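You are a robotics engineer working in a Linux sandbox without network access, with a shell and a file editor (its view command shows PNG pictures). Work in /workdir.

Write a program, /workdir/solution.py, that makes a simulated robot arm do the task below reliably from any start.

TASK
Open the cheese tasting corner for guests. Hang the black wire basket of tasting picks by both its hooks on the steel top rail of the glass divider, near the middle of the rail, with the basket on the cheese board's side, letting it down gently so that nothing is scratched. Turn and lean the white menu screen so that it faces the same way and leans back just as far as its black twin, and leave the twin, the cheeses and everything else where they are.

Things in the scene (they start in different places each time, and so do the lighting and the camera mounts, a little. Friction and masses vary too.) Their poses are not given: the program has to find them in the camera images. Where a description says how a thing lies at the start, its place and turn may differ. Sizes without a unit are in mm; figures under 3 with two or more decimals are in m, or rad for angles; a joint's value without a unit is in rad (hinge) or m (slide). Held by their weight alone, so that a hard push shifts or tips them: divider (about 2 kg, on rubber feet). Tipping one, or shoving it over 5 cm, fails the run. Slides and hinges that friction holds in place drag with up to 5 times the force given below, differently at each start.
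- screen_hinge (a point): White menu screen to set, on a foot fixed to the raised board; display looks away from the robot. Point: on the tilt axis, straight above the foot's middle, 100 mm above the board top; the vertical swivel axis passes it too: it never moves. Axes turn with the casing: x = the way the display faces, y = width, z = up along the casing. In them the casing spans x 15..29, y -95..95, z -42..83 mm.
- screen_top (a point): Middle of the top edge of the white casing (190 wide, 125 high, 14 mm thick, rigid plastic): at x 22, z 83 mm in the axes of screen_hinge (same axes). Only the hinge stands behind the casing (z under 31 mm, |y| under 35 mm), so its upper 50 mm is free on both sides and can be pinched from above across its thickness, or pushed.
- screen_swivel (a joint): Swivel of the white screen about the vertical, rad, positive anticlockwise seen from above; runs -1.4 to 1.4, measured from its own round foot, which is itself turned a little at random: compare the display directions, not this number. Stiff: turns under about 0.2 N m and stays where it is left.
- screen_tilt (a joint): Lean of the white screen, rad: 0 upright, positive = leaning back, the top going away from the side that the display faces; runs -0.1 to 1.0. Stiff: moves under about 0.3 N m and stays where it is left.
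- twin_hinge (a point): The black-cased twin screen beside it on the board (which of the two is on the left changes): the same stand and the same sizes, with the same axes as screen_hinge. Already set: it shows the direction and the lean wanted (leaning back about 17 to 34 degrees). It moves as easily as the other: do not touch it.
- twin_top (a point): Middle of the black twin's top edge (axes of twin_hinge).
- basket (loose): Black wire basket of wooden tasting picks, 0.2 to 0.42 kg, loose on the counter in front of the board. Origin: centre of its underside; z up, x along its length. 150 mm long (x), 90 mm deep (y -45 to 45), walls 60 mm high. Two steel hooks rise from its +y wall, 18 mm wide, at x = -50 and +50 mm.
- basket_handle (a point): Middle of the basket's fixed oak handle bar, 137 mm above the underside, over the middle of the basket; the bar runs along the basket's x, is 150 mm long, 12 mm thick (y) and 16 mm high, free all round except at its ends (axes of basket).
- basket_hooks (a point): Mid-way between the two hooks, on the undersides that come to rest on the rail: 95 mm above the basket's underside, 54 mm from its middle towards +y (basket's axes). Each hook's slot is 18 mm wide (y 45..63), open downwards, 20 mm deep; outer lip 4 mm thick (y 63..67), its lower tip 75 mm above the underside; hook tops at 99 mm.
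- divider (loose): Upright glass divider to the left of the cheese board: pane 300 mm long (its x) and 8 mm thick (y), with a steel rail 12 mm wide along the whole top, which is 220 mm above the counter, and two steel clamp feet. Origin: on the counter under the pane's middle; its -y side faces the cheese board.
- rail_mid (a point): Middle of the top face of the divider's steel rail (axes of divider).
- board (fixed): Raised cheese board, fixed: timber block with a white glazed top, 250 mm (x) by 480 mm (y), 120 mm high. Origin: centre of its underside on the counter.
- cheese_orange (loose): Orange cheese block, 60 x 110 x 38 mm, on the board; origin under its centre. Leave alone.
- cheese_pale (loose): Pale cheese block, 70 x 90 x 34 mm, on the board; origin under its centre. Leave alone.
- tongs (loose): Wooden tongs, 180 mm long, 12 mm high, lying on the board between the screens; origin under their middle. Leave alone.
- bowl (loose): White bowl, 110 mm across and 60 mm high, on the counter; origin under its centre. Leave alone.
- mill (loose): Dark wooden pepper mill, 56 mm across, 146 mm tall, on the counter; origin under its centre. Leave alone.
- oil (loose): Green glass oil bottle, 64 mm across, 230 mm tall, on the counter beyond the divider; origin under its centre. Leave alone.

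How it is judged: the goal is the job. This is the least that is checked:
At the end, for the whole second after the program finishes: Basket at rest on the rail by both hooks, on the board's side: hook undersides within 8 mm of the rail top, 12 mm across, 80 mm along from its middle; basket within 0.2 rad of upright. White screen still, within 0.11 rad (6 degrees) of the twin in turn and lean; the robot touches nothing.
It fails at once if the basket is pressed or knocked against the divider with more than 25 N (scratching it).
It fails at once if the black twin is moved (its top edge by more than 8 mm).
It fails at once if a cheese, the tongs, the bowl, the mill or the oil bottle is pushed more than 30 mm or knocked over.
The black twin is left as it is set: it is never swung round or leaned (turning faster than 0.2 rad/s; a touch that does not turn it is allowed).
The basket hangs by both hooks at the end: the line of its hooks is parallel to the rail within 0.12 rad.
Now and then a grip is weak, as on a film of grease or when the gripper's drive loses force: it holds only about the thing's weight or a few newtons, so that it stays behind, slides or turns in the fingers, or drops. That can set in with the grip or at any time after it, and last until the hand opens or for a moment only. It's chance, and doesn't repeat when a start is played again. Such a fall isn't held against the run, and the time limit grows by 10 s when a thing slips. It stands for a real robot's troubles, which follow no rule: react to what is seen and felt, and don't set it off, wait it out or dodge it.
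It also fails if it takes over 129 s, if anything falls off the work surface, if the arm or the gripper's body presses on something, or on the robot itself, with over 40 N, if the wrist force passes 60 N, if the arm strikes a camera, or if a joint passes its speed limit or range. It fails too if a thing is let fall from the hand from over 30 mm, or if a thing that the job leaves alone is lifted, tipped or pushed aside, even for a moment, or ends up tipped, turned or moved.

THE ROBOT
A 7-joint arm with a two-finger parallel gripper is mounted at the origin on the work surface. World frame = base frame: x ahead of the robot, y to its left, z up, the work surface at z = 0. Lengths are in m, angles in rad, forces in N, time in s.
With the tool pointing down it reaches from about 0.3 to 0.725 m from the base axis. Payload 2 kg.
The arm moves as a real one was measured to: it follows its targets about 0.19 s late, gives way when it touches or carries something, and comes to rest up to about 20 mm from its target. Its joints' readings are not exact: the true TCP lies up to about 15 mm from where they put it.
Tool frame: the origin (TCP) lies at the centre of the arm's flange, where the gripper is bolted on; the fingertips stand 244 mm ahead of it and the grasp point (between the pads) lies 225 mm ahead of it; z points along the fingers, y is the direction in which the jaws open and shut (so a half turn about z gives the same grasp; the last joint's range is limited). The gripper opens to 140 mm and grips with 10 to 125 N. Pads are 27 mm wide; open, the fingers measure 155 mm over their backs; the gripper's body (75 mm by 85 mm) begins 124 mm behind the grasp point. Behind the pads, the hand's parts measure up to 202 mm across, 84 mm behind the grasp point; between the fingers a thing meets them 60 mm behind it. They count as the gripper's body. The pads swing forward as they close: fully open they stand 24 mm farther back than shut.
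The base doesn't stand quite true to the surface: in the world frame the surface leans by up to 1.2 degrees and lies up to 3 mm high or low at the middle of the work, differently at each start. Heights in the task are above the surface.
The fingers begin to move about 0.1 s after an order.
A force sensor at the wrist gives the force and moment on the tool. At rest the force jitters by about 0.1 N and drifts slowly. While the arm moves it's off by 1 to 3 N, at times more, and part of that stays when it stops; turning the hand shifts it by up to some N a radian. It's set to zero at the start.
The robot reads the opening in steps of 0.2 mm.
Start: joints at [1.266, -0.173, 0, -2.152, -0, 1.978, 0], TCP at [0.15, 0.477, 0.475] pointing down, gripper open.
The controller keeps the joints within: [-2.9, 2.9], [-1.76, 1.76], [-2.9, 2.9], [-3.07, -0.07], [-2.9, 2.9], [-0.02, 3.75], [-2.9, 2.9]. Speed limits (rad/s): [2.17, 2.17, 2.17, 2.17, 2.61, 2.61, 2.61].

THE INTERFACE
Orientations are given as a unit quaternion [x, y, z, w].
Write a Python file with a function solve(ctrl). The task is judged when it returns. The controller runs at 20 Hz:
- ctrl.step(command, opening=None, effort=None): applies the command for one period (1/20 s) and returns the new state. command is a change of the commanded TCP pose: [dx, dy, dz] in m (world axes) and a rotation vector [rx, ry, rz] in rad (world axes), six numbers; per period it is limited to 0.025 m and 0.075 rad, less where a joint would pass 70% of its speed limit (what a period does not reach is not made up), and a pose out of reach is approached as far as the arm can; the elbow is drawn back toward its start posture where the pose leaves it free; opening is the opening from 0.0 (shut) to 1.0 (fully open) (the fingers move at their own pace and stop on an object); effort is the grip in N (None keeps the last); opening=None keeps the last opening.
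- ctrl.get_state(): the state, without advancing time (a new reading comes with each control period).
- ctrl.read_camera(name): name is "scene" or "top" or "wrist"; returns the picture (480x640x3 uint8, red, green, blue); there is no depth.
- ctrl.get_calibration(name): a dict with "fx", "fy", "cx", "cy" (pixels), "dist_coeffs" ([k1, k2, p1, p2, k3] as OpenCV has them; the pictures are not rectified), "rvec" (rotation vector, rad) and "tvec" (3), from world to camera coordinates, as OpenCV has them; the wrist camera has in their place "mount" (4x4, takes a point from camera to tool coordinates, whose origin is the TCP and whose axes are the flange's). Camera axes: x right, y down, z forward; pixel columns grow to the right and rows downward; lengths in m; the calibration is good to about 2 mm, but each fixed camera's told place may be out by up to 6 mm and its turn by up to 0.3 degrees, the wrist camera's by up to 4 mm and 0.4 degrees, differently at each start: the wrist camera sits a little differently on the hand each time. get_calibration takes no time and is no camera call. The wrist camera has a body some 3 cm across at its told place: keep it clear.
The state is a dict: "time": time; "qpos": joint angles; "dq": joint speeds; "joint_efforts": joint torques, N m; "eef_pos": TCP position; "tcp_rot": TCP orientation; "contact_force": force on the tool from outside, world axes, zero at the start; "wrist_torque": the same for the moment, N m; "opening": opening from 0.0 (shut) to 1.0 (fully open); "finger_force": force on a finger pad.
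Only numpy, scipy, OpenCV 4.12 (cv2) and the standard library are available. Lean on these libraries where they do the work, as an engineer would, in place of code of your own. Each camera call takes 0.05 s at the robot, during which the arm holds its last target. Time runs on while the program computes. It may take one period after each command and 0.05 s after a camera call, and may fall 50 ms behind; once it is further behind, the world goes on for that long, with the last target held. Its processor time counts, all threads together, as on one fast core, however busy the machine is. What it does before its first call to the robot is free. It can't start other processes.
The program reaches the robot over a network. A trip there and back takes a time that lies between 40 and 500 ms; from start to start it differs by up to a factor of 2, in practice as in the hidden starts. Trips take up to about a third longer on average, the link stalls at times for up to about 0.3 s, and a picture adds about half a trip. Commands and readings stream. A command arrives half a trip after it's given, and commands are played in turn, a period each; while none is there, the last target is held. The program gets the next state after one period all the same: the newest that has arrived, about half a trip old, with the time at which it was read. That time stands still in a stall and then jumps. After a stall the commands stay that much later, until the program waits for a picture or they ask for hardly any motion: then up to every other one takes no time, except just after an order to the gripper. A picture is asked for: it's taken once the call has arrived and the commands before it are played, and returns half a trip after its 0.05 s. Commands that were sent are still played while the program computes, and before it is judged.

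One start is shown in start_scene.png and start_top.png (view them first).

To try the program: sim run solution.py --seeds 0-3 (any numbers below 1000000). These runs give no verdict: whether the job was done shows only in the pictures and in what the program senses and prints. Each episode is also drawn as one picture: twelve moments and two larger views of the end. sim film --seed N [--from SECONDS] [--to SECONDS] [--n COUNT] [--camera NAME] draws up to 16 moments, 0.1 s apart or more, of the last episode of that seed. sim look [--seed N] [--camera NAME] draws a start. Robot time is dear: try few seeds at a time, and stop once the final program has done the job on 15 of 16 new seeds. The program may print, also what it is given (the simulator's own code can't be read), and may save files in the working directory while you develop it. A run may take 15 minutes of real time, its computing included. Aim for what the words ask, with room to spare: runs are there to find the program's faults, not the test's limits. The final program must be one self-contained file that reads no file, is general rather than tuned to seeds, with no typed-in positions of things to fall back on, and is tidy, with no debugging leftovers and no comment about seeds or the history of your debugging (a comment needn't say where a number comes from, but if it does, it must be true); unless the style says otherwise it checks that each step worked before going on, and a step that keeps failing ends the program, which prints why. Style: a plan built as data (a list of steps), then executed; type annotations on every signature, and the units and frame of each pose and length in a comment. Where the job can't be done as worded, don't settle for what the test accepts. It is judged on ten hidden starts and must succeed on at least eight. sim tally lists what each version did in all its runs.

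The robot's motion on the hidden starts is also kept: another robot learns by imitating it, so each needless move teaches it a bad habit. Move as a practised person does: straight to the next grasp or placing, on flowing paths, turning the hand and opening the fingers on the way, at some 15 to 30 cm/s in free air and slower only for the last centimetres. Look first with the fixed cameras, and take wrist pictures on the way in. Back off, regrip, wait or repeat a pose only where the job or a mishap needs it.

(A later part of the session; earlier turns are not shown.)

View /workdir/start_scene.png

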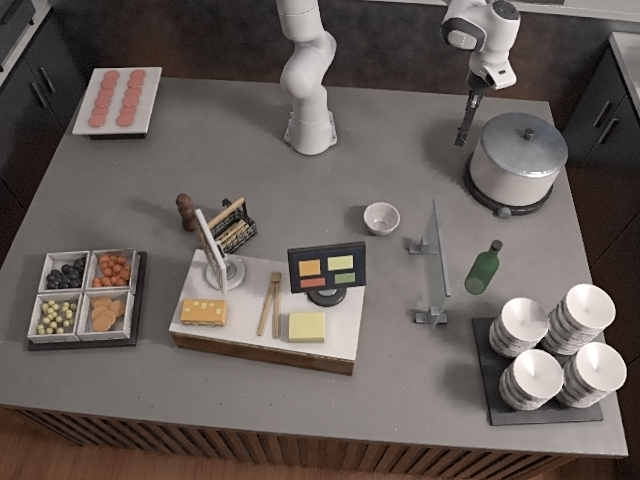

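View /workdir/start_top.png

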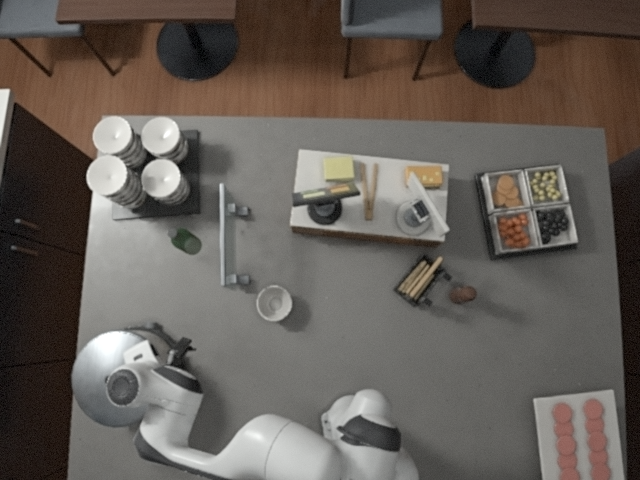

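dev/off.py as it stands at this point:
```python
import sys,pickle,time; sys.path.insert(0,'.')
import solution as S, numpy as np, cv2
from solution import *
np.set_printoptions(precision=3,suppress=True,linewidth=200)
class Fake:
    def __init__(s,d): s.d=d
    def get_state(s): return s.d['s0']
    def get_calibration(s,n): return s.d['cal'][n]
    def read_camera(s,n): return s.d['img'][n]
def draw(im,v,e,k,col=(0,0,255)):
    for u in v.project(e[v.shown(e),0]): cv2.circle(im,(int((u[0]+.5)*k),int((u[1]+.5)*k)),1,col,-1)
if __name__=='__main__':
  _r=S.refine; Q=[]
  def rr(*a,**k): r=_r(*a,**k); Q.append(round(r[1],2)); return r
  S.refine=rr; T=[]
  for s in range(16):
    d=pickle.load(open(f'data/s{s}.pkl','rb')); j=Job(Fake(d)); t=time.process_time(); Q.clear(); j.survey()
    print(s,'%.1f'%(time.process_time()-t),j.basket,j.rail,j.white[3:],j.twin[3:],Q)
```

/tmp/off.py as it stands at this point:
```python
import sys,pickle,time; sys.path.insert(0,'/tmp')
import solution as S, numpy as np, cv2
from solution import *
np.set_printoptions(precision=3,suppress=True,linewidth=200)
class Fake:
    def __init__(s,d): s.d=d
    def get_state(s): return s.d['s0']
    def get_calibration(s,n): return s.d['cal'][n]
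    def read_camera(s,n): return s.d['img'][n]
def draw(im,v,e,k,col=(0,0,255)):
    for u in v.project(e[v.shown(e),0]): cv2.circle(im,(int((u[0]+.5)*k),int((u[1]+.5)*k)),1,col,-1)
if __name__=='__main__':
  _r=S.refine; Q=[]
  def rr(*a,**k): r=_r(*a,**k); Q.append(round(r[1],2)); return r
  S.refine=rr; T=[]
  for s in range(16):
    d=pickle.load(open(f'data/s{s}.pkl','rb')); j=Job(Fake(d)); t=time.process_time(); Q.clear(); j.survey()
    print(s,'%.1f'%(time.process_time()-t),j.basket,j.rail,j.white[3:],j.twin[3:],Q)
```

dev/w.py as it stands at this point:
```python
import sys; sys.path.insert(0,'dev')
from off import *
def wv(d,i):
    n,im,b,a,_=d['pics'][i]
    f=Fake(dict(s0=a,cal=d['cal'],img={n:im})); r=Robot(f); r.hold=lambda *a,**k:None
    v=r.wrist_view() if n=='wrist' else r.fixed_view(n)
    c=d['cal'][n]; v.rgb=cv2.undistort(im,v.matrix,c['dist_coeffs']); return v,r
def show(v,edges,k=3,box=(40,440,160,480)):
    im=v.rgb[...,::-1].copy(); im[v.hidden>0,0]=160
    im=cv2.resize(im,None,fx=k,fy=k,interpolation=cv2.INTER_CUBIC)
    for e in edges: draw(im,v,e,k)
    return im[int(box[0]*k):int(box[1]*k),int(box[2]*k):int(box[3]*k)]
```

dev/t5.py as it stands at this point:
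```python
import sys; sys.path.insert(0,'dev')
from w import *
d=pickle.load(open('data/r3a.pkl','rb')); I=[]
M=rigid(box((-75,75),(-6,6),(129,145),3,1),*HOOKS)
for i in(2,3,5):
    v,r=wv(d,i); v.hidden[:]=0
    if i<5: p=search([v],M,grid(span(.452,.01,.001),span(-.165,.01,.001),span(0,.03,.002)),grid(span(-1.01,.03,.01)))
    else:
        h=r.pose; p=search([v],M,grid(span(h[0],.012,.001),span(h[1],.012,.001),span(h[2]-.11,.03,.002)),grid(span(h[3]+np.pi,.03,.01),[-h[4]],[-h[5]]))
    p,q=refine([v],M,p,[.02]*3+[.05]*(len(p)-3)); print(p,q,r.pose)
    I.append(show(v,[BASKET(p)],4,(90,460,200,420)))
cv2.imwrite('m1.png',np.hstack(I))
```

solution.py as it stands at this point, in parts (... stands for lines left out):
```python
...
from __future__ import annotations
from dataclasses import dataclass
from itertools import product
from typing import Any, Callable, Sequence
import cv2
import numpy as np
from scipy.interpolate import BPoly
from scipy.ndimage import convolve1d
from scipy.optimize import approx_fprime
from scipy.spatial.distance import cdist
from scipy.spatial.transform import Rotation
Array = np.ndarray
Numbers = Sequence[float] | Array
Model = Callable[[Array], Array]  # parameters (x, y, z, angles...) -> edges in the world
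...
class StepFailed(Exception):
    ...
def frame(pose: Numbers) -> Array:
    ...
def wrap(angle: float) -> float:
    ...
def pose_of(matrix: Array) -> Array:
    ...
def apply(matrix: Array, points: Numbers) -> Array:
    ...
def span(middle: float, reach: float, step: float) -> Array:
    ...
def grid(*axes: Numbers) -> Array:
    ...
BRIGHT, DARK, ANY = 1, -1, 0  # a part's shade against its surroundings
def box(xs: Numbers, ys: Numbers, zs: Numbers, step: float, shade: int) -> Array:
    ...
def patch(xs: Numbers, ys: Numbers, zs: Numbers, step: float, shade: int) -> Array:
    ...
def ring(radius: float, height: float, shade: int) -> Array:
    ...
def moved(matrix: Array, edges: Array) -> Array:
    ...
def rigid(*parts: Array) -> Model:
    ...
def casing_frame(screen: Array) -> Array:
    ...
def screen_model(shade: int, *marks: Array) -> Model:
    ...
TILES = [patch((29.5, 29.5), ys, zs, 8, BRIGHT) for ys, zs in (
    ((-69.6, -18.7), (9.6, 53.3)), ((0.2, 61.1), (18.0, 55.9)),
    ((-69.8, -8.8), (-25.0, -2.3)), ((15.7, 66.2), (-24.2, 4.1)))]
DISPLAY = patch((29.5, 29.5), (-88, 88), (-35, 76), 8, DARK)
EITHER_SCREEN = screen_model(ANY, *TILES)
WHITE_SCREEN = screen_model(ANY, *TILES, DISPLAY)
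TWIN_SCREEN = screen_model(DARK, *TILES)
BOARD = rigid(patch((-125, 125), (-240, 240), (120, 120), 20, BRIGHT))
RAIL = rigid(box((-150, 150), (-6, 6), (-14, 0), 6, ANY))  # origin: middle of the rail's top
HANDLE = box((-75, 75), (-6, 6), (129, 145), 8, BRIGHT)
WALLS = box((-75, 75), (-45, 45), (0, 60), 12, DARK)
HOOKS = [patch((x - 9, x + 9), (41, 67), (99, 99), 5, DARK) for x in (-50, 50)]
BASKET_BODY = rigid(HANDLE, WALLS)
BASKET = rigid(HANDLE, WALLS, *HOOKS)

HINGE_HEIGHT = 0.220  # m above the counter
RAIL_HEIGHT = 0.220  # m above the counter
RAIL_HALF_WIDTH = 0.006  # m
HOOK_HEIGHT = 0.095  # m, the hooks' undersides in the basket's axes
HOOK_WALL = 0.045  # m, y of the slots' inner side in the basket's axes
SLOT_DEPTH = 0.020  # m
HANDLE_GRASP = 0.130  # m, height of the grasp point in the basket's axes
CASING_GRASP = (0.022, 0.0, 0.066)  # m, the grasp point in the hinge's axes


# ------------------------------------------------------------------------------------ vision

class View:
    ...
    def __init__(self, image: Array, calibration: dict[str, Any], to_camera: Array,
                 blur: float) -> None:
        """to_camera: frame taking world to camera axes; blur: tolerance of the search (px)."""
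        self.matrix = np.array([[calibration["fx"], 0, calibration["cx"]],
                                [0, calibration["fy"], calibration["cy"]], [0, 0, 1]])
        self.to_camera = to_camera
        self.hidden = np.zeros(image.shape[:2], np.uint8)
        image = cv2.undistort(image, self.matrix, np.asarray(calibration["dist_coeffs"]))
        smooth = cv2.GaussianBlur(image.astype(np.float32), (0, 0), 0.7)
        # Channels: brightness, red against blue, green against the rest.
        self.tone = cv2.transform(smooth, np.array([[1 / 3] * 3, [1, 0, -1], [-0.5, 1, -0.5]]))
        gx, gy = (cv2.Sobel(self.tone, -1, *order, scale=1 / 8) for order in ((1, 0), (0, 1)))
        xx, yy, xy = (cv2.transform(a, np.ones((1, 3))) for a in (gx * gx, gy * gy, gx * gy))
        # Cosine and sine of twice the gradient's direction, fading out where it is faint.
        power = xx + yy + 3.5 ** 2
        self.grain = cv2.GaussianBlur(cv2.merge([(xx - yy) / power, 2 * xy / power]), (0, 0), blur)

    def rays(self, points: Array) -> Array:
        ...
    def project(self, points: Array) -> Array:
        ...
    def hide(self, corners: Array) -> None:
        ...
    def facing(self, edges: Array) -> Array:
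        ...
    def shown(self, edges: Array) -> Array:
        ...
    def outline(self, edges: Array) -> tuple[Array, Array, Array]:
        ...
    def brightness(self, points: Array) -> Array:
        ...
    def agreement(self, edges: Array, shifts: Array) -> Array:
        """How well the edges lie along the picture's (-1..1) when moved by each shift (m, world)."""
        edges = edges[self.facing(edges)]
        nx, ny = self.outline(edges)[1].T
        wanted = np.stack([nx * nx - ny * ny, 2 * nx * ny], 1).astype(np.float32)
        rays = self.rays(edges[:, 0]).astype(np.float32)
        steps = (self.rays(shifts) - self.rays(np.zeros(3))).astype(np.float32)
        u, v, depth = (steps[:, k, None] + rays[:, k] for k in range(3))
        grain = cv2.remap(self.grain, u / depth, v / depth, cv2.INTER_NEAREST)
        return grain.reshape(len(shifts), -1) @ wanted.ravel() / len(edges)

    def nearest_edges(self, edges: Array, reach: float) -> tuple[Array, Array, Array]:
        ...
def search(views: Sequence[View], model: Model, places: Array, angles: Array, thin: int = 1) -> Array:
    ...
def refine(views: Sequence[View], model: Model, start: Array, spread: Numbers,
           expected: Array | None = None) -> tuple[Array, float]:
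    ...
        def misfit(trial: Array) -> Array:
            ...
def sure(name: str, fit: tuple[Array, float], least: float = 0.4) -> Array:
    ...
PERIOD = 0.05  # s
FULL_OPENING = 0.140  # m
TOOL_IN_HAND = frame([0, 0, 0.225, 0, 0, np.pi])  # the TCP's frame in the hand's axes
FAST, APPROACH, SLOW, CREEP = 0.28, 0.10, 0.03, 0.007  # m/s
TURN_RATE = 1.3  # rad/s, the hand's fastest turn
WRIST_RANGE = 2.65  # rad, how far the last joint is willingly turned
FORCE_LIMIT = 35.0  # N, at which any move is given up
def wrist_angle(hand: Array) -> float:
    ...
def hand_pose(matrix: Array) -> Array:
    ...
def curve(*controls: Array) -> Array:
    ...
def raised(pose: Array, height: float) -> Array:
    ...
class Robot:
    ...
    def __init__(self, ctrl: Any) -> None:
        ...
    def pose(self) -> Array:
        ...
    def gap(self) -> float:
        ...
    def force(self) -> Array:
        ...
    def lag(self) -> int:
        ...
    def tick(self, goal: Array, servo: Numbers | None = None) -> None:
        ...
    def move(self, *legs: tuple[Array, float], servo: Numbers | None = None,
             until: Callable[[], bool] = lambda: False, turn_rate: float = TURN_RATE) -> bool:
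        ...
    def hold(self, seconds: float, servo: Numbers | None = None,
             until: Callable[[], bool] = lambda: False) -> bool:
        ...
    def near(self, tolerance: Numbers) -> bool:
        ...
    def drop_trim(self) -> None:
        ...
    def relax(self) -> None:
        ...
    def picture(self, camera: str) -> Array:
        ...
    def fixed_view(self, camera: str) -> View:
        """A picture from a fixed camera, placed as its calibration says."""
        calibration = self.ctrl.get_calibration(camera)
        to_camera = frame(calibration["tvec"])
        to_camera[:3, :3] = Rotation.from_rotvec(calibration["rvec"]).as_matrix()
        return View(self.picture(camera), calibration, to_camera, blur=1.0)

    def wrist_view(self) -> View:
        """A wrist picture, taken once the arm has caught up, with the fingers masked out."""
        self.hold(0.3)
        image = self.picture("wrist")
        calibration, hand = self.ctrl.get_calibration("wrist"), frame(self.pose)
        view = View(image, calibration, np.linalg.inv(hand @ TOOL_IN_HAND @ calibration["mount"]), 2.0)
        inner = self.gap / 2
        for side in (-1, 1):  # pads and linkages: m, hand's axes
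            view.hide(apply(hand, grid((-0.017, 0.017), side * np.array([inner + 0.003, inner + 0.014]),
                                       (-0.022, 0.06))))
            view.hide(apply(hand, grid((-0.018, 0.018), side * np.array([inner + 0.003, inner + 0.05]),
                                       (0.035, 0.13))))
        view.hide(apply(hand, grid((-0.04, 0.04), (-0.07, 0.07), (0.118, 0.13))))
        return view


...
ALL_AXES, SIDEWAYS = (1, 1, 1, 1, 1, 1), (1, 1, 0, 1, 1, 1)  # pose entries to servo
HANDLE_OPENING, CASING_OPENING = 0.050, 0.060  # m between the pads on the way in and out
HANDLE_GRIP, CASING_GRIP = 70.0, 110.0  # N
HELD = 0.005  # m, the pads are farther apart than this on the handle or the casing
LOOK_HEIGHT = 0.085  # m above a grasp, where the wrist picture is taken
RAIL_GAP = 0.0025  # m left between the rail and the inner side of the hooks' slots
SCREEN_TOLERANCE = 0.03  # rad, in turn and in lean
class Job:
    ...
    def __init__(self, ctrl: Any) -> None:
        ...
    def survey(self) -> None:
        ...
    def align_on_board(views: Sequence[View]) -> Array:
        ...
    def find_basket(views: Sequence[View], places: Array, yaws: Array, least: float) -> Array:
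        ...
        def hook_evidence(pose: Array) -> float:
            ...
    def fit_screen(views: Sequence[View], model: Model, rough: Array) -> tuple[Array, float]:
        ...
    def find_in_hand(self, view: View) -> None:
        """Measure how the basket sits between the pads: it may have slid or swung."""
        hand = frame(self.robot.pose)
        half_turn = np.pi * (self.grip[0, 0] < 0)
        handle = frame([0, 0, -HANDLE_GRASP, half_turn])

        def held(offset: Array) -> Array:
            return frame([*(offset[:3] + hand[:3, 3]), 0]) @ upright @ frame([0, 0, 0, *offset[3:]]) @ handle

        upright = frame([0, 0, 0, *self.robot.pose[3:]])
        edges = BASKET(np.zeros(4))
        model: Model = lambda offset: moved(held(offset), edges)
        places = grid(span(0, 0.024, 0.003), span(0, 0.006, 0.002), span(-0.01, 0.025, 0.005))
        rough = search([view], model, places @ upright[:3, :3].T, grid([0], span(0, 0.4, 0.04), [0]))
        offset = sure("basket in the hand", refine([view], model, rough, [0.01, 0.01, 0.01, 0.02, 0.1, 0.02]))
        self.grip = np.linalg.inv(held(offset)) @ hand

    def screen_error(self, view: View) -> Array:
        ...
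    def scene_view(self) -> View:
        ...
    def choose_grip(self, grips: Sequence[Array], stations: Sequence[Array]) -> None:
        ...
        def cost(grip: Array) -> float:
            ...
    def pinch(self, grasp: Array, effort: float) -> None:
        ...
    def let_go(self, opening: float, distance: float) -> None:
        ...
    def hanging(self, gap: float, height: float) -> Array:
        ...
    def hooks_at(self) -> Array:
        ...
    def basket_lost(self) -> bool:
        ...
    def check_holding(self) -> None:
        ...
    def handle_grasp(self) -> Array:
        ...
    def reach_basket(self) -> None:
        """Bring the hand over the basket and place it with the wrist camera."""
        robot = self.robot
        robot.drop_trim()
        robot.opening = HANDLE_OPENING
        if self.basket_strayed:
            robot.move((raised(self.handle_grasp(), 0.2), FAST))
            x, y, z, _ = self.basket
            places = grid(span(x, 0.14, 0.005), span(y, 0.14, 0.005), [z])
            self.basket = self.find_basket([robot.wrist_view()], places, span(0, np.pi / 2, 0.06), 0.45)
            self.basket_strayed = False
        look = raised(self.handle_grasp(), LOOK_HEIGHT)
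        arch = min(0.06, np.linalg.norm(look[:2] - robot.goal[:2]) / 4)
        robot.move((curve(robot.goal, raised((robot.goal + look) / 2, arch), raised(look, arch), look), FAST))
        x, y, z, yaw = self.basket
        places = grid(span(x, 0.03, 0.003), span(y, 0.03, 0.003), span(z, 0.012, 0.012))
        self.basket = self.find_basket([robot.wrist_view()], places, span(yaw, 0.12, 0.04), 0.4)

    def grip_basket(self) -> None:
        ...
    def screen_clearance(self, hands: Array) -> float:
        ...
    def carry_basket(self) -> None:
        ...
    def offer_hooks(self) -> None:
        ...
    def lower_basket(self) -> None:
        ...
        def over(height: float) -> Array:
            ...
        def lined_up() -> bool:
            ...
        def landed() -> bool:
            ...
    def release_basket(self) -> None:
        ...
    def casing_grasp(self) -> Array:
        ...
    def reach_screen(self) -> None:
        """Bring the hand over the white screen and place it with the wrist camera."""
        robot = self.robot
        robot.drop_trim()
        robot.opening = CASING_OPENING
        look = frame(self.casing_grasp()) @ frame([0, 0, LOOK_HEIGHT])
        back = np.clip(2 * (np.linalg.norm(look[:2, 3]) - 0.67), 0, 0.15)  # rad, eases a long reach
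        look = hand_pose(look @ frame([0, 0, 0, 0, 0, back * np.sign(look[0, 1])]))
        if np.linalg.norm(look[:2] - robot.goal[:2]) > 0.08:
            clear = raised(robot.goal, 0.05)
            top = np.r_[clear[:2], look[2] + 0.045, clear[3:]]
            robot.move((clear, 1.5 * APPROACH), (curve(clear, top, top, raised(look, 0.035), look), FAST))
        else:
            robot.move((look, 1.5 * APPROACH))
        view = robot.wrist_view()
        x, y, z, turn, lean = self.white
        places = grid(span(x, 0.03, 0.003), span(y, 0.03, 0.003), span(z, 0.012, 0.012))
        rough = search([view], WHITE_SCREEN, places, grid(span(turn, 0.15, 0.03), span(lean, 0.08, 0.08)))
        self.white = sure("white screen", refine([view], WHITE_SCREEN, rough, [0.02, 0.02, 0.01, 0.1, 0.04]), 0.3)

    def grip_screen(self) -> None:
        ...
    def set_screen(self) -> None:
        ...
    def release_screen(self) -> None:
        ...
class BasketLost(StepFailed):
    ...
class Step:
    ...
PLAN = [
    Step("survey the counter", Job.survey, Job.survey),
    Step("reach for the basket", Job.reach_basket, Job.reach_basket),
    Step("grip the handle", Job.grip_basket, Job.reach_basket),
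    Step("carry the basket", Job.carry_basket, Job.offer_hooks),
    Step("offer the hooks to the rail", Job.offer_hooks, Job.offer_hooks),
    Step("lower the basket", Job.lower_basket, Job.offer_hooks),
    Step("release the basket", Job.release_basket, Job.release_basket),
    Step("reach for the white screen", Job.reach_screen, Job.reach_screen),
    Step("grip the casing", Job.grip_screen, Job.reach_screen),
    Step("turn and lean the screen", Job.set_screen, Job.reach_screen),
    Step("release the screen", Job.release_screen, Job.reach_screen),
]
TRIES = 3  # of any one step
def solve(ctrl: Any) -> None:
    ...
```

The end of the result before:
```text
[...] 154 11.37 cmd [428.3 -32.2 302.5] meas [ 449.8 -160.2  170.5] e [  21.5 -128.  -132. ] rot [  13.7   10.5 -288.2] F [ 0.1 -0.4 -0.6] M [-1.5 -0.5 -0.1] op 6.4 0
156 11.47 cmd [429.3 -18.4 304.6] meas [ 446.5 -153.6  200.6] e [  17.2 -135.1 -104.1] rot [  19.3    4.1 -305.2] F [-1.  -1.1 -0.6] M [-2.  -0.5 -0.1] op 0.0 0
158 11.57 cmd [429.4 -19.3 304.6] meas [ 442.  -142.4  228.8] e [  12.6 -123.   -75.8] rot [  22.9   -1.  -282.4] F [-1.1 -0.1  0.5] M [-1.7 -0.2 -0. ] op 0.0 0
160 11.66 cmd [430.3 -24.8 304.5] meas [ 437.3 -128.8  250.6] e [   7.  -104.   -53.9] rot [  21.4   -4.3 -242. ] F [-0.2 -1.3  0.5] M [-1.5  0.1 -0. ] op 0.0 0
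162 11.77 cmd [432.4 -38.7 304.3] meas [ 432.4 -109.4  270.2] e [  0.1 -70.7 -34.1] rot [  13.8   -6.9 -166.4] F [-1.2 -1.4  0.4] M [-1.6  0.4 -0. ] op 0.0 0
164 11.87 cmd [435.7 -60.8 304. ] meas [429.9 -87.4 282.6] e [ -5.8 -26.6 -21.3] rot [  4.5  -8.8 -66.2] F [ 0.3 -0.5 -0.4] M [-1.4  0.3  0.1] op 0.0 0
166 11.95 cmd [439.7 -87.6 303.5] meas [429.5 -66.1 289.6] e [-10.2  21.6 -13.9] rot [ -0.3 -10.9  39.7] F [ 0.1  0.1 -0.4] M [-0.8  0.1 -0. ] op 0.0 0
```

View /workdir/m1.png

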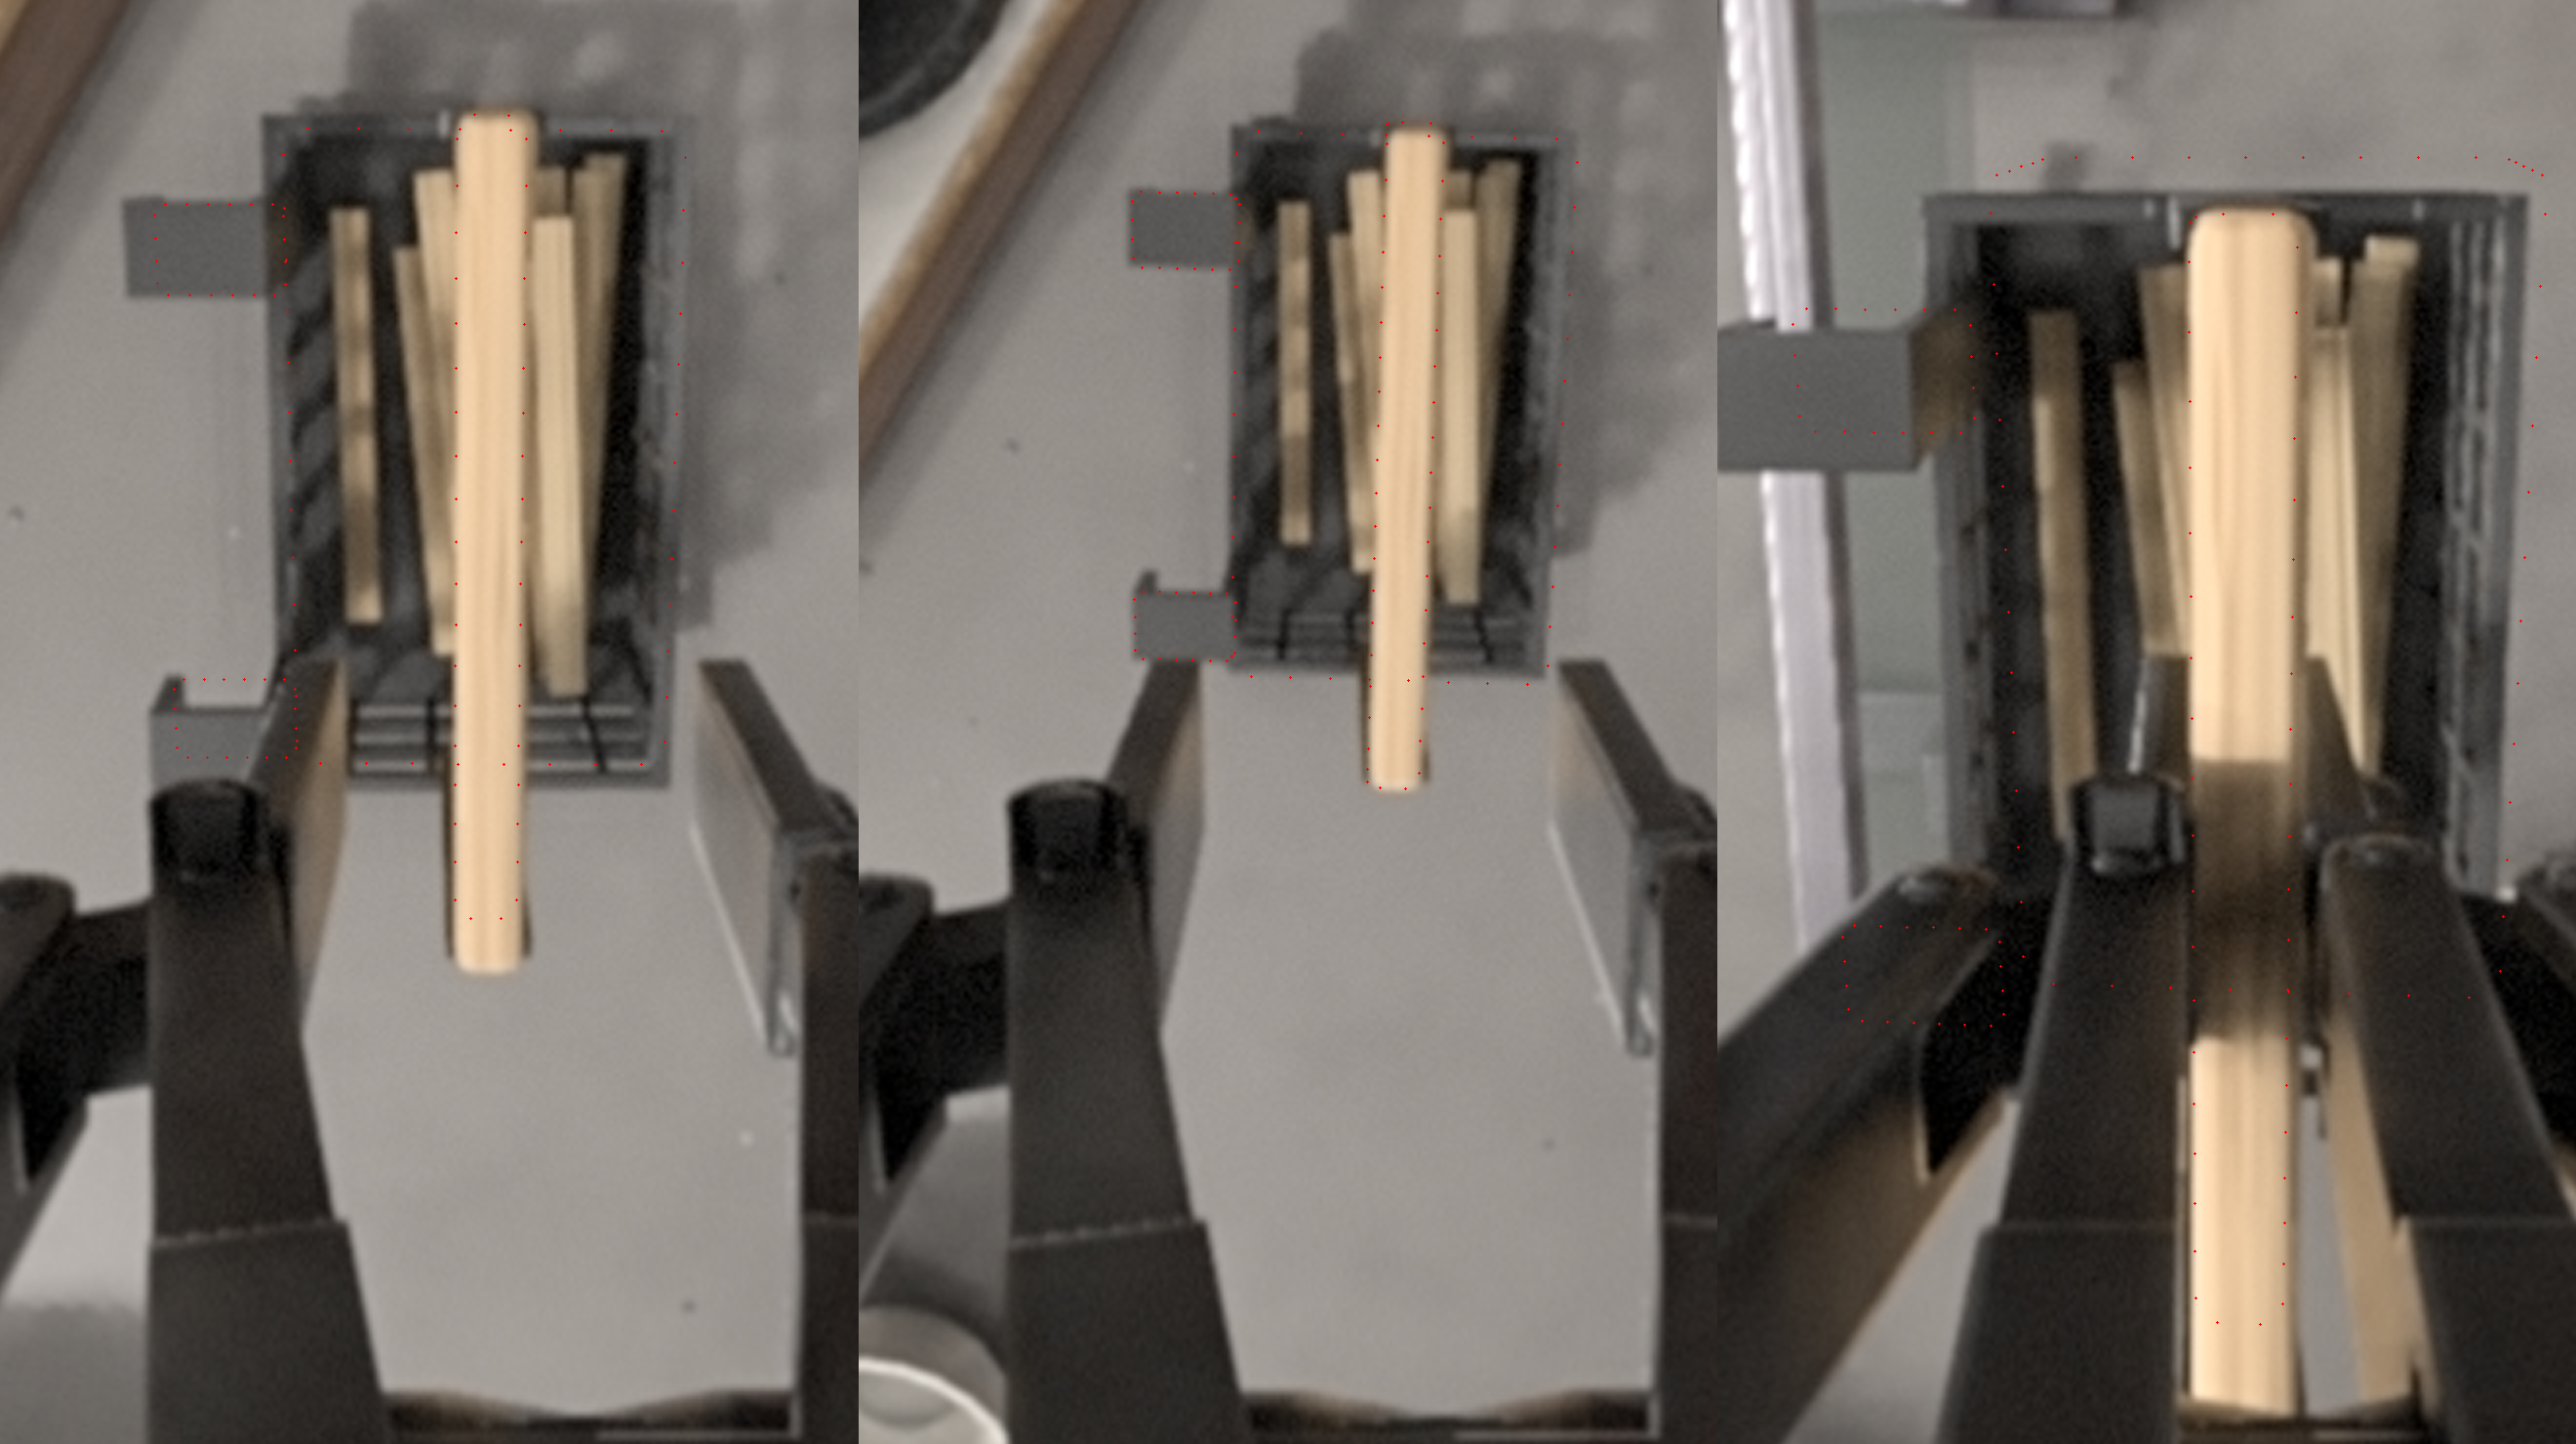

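```bash
cd /workdir; python3 - <<'E'
s=open('solution.py').read()
def rep(a,b):
    global s
    assert s.count(a)==1,(s.count(a),a); s=s.replace(a,b)
rep('''                 blur: float) -> None:
        """to_camera: frame taking world to camera axes; blur: tolerance of the search (px)."""''','''                 blur: float, faint: float) -> None:
        """to_camera: frame taking world to camera axes; blur: tolerance of the search (px);
        faint: the slope (grey levels a pixel) under which an edge counts for little."""''')
rep('''        # Cosine and sine of twice the gradient's direction, fading out where it is faint.
        power = xx + yy + 3.5 ** 2
        self.grain = cv2.GaussianBlur(cv2.merge([(xx - yy) / power, 2 * xy / power]), (0, 0), blur)
''','''        # The gradient's direction, fading where faint: doubled (either sign), then with its sign.
        power = xx + yy + faint ** 2
        length = np.sqrt(gx[..., 0] ** 2 + gy[..., 0] ** 2 + faint ** 2)
        self.grain = cv2.GaussianBlur(cv2.merge([(xx - yy) / power, 2 * xy / power,
                                                 gx[..., 0] / length, gy[..., 0] / length]), (0, 0), blur)
''')
rep('''        nx, ny = self.outline(edges)[1].T
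        wanted = np.stack([nx * nx - ny * ny, 2 * nx * ny], 1).astype(np.float32)
''','''        _, normals, signs = self.outline(edges)
        (nx, ny), either = normals.T, signs == 0
        wanted = np.stack([either * (nx * nx - ny * ny), either * 2 * nx * ny, signs * nx, signs * ny], 1)
''')
rep("@ wanted.ravel() /","@ wanted.ravel().astype(np.float32) /")
rep("to_camera, blur=1.0)","to_camera, blur=1.0, faint=3.5)")
rep('''        view = View(image, calibration, np.linalg.inv(hand @ TOOL_IN_HAND @ calibration["mount"]), 2.0)
''','''        to_camera = np.linalg.inv(hand @ TOOL_IN_HAND @ calibration["mount"])
        view = View(image, calibration, to_camera, blur=1.5, faint=6.0)
''')
rep("grid((-0.04, 0.04), (-0.07, 0.07), (0.118, 0.13))","grid((-0.008, 0.04), (-0.07, 0.07), (0.124, 0.13))")
rep("HANDLE_GRASP = 0.130","HANDLE_GRASP = 0.120")
rep("span(x, 0.03, 0.003), span(y, 0.03, 0.003), span(z, 0.012, 0.012))\n        self.basket","span(x, 0.03, 0.002), span(y, 0.03, 0.002), span(0, 0.02, 0.005))\n        self.basket")
rep("span(yaw, 0.12, 0.04), 0.4)","span(yaw, 0.06, 0.03), 0.4)")
rep("places = grid(span(0, 0.024, 0.003), span(0, 0.006, 0.002), span(-0.01, 0.025, 0.005))","places = grid(span(0, 0.02, 0.002), span(0, 0.006, 0.002), span(-0.01, 0.032, 0.004))")
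rep("span(x, 0.03, 0.003), span(y, 0.03, 0.003), span(z, 0.012, 0.012))\n        rough","span(x, 0.025, 0.002), span(y, 0.025, 0.002), span(HINGE_HEIGHT, 0.02, 0.005))\n        rough")
open('solution.py','w').write(s)
E
OMP_NUM_THREADS=1 python3 dev/off.py
cat > dev/t5.py <<'E'
import sys; sys.path.insert(0,'dev')
from w import *
d=pickle.load(open('data/r3a.pkl','rb')); I=[]
_r=S.refine; L=[]
def rr(v,m,*a,**k): r=_r(v,m,*a,**k); print(r,a[0]); L.append(m(r[0])); return r
S.refine=rr
for i in(2,3,4,5,6,7,8):
    v,r=wv(d,i); t=time.process_time(); h=v.hidden.copy()
    if i<5: print(Job.find_basket([v],grid(span(.45,.03,.002),span(-.16,.03,.002),span(0,.02,.005)),span(-1.0,.06,.03),.4))
    else:
        j=Job(r.ctrl); j.grip=frame([0,0,.12,np.pi]); j.find_in_hand(v)
    print(time.process_time()-t); v.hidden=h
    if i in(2,3,5): I.append(show(v,[L[-1]],4,(90,460,200,420)))
cv2.imwrite('m1.png',np.hstack(I))
E
OMP_NUM_THREADS=1 python3 dev/t5.py
```

View /workdir/m1.png

```text
0 2.2 [0.427 0.04  0.004 3.169] [ 0.55   0.387  0.222 -0.094] [-1.116  0.069] [-0.232  0.485] [0.77, 0.93, 0.78, 0.68, 0.71, 0.75]
1 2.3 [ 0.444  0.046  0.007 -1.471] [0.59  0.394 0.225 0.023] [-0.614 -0.011] [0.195 0.283] [0.71, 0.89, 0.82, 0.71, 0.51, 0.76]
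2 2.5 [0.484 0.056 0.001 3.348] [0.543 0.403 0.215 0.05 ] [-0.884  0.038] [0.022 0.488] [0.74, 0.91, 0.79, 0.6, 0.6, 0.7]
3 2.3 [ 0.452 -0.16  -0.007 -1.003] [0.574 0.424 0.219 0.035] [-0.834  0.099] [0.342 0.352] [0.73, 0.89, 0.78, 0.6, 0.66, 0.82]
4 2.6 [ 0.439 -0.022  0.009  3.465] [0.501 0.394 0.231 0.104] [-0.823  0.12 ] [-0.031  0.504] [0.76, 0.89, 0.81, 0.65, 0.6, 0.7]
5 2.3 [ 0.395 -0.18   0.011  2.527] [0.492 0.295 0.209 0.001] [-0.71   0.089] [0.2  0.36] [0.67, 0.84, 0.87, 0.71, 0.61, 0.67]
6 2.0 [ 0.45  -0.169  0.004  2.566] [ 0.539  0.422  0.219 -0.024] [-0.609  0.073] [0.305 0.267] [0.77, 0.9, 0.78, 0.71, 0.69, 0.7]
7 2.0 [ 0.449 -0.103 -0.001 -0.826] [ 0.546  0.324  0.216 -0.11 ] [-0.82   0.035] [0.042 0.507] [0.76, 0.91, 0.78, 0.6, 0.66, 0.71]
8 2.4 [ 0.481 -0.228  0.002 -0.857] [ 0.574  0.38   0.224 -0.095] [-0.929  0.094] [0.093 0.311] [0.73, 0.91, 0.81, 0.7, 0.76, 0.78]
9 2.3 [ 0.48  -0.075  0.008  4.041] [ 0.528  0.446  0.219 -0.01 ] [-0.51   0.092] [0.222 0.326] [0.73, 0.88, 0.87, 0.62, 0.62, 0.67]
10 2.4 [ 0.431 -0.112  0.011 -1.309] [0.526 0.378 0.224 0.086] [-0.704  0.072] [0.212 0.285] [0.73, 0.87, 0.78, 0.56, 0.56, 0.62]
11 2.4 [ 0.427 -0.169  0.001  2.976] [ 0.514  0.42   0.227 -0.1  ] [-1.089  0.015] [0.161 0.429] [0.8, 0.91, 0.86, 0.7, 0.73, 0.63]
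12 2.5 [ 0.426 -0.078 -0.002 -0.13 ] [0.519 0.402 0.213 0.067] [-1.161  0.055] [0.039 0.392] [0.8, 0.91, 0.77, 0.6, 0.69, 0.58]
13 2.5 [0.455 0.013 0.    2.79 ] [0.497 0.369 0.223 0.048] [-0.975  0.093] [0.091 0.372] [0.74, 0.92, 0.86, 0.62, 0.64, 0.66]
14 2.6 [ 0.446 -0.01  -0.004  4.106] [0.494 0.443 0.209 0.113] [-0.571  0.05 ] [0.115 0.332] [0.72, 0.89, 0.79, 0.67, 0.66, 0.66]
15 2.7 [ 0.446 -0.156 -0.003 -1.032] [ 0.582  0.352  0.214 -0.103] [-0.723 -0.024] [0.281 0.371] [0.65, 0.83, 0.84, 0.63, 0.73, 0.71]
(array([ 0.452, -0.165, -0.01 , -1.018]), 0.6123570428301778) [ 0.452 -0.164 -0.015 -1.   ]
[ 0.452 -0.165 -0.01  -1.018]
0.14516891700000012
(array([ 0.453, -0.167, -0.007, -1.012]), 0.653592284649667) [ 0.452 -0.166 -0.015 -1.   ]
[ 0.453 -0.167 -0.007 -1.012]
0.12184382300000007
(array([ 0.452, -0.165, -0.009, -1.01 ]), 0.5904153950938598) [ 0.452 -0.164 -0.015 -1.   ]
[ 0.452 -0.165 -0.009 -1.01 ]
0.545488486
(array([ 0.   , -0.   , -0.02 ,  0.002,  0.028,  0.007]), 0.5550574776638048) [-0.     0.    -0.022  0.     0.04   0.   ]
0.3650471099999999
(array([-0.   , -0.   , -0.019,  0.004,  0.028,  0.005]), 0.5450793233443941) [-0.    -0.    -0.022  0.     0.04   0.   ]
0.35385182299999984
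(array([0.001, 0.001, 0.019, 0.   , 0.022, 0.006]), 0.7072214293784014) [0.    0.002 0.018 0.    0.04  0.   ]
0.37809502199999967
(array([-0.001, -0.   , -0.013,  0.002,  0.028, -0.002]), 0.5859004940992483) [-0.003 -0.    -0.018  0.     0.04   0.   ]
0.31771276699999973
```

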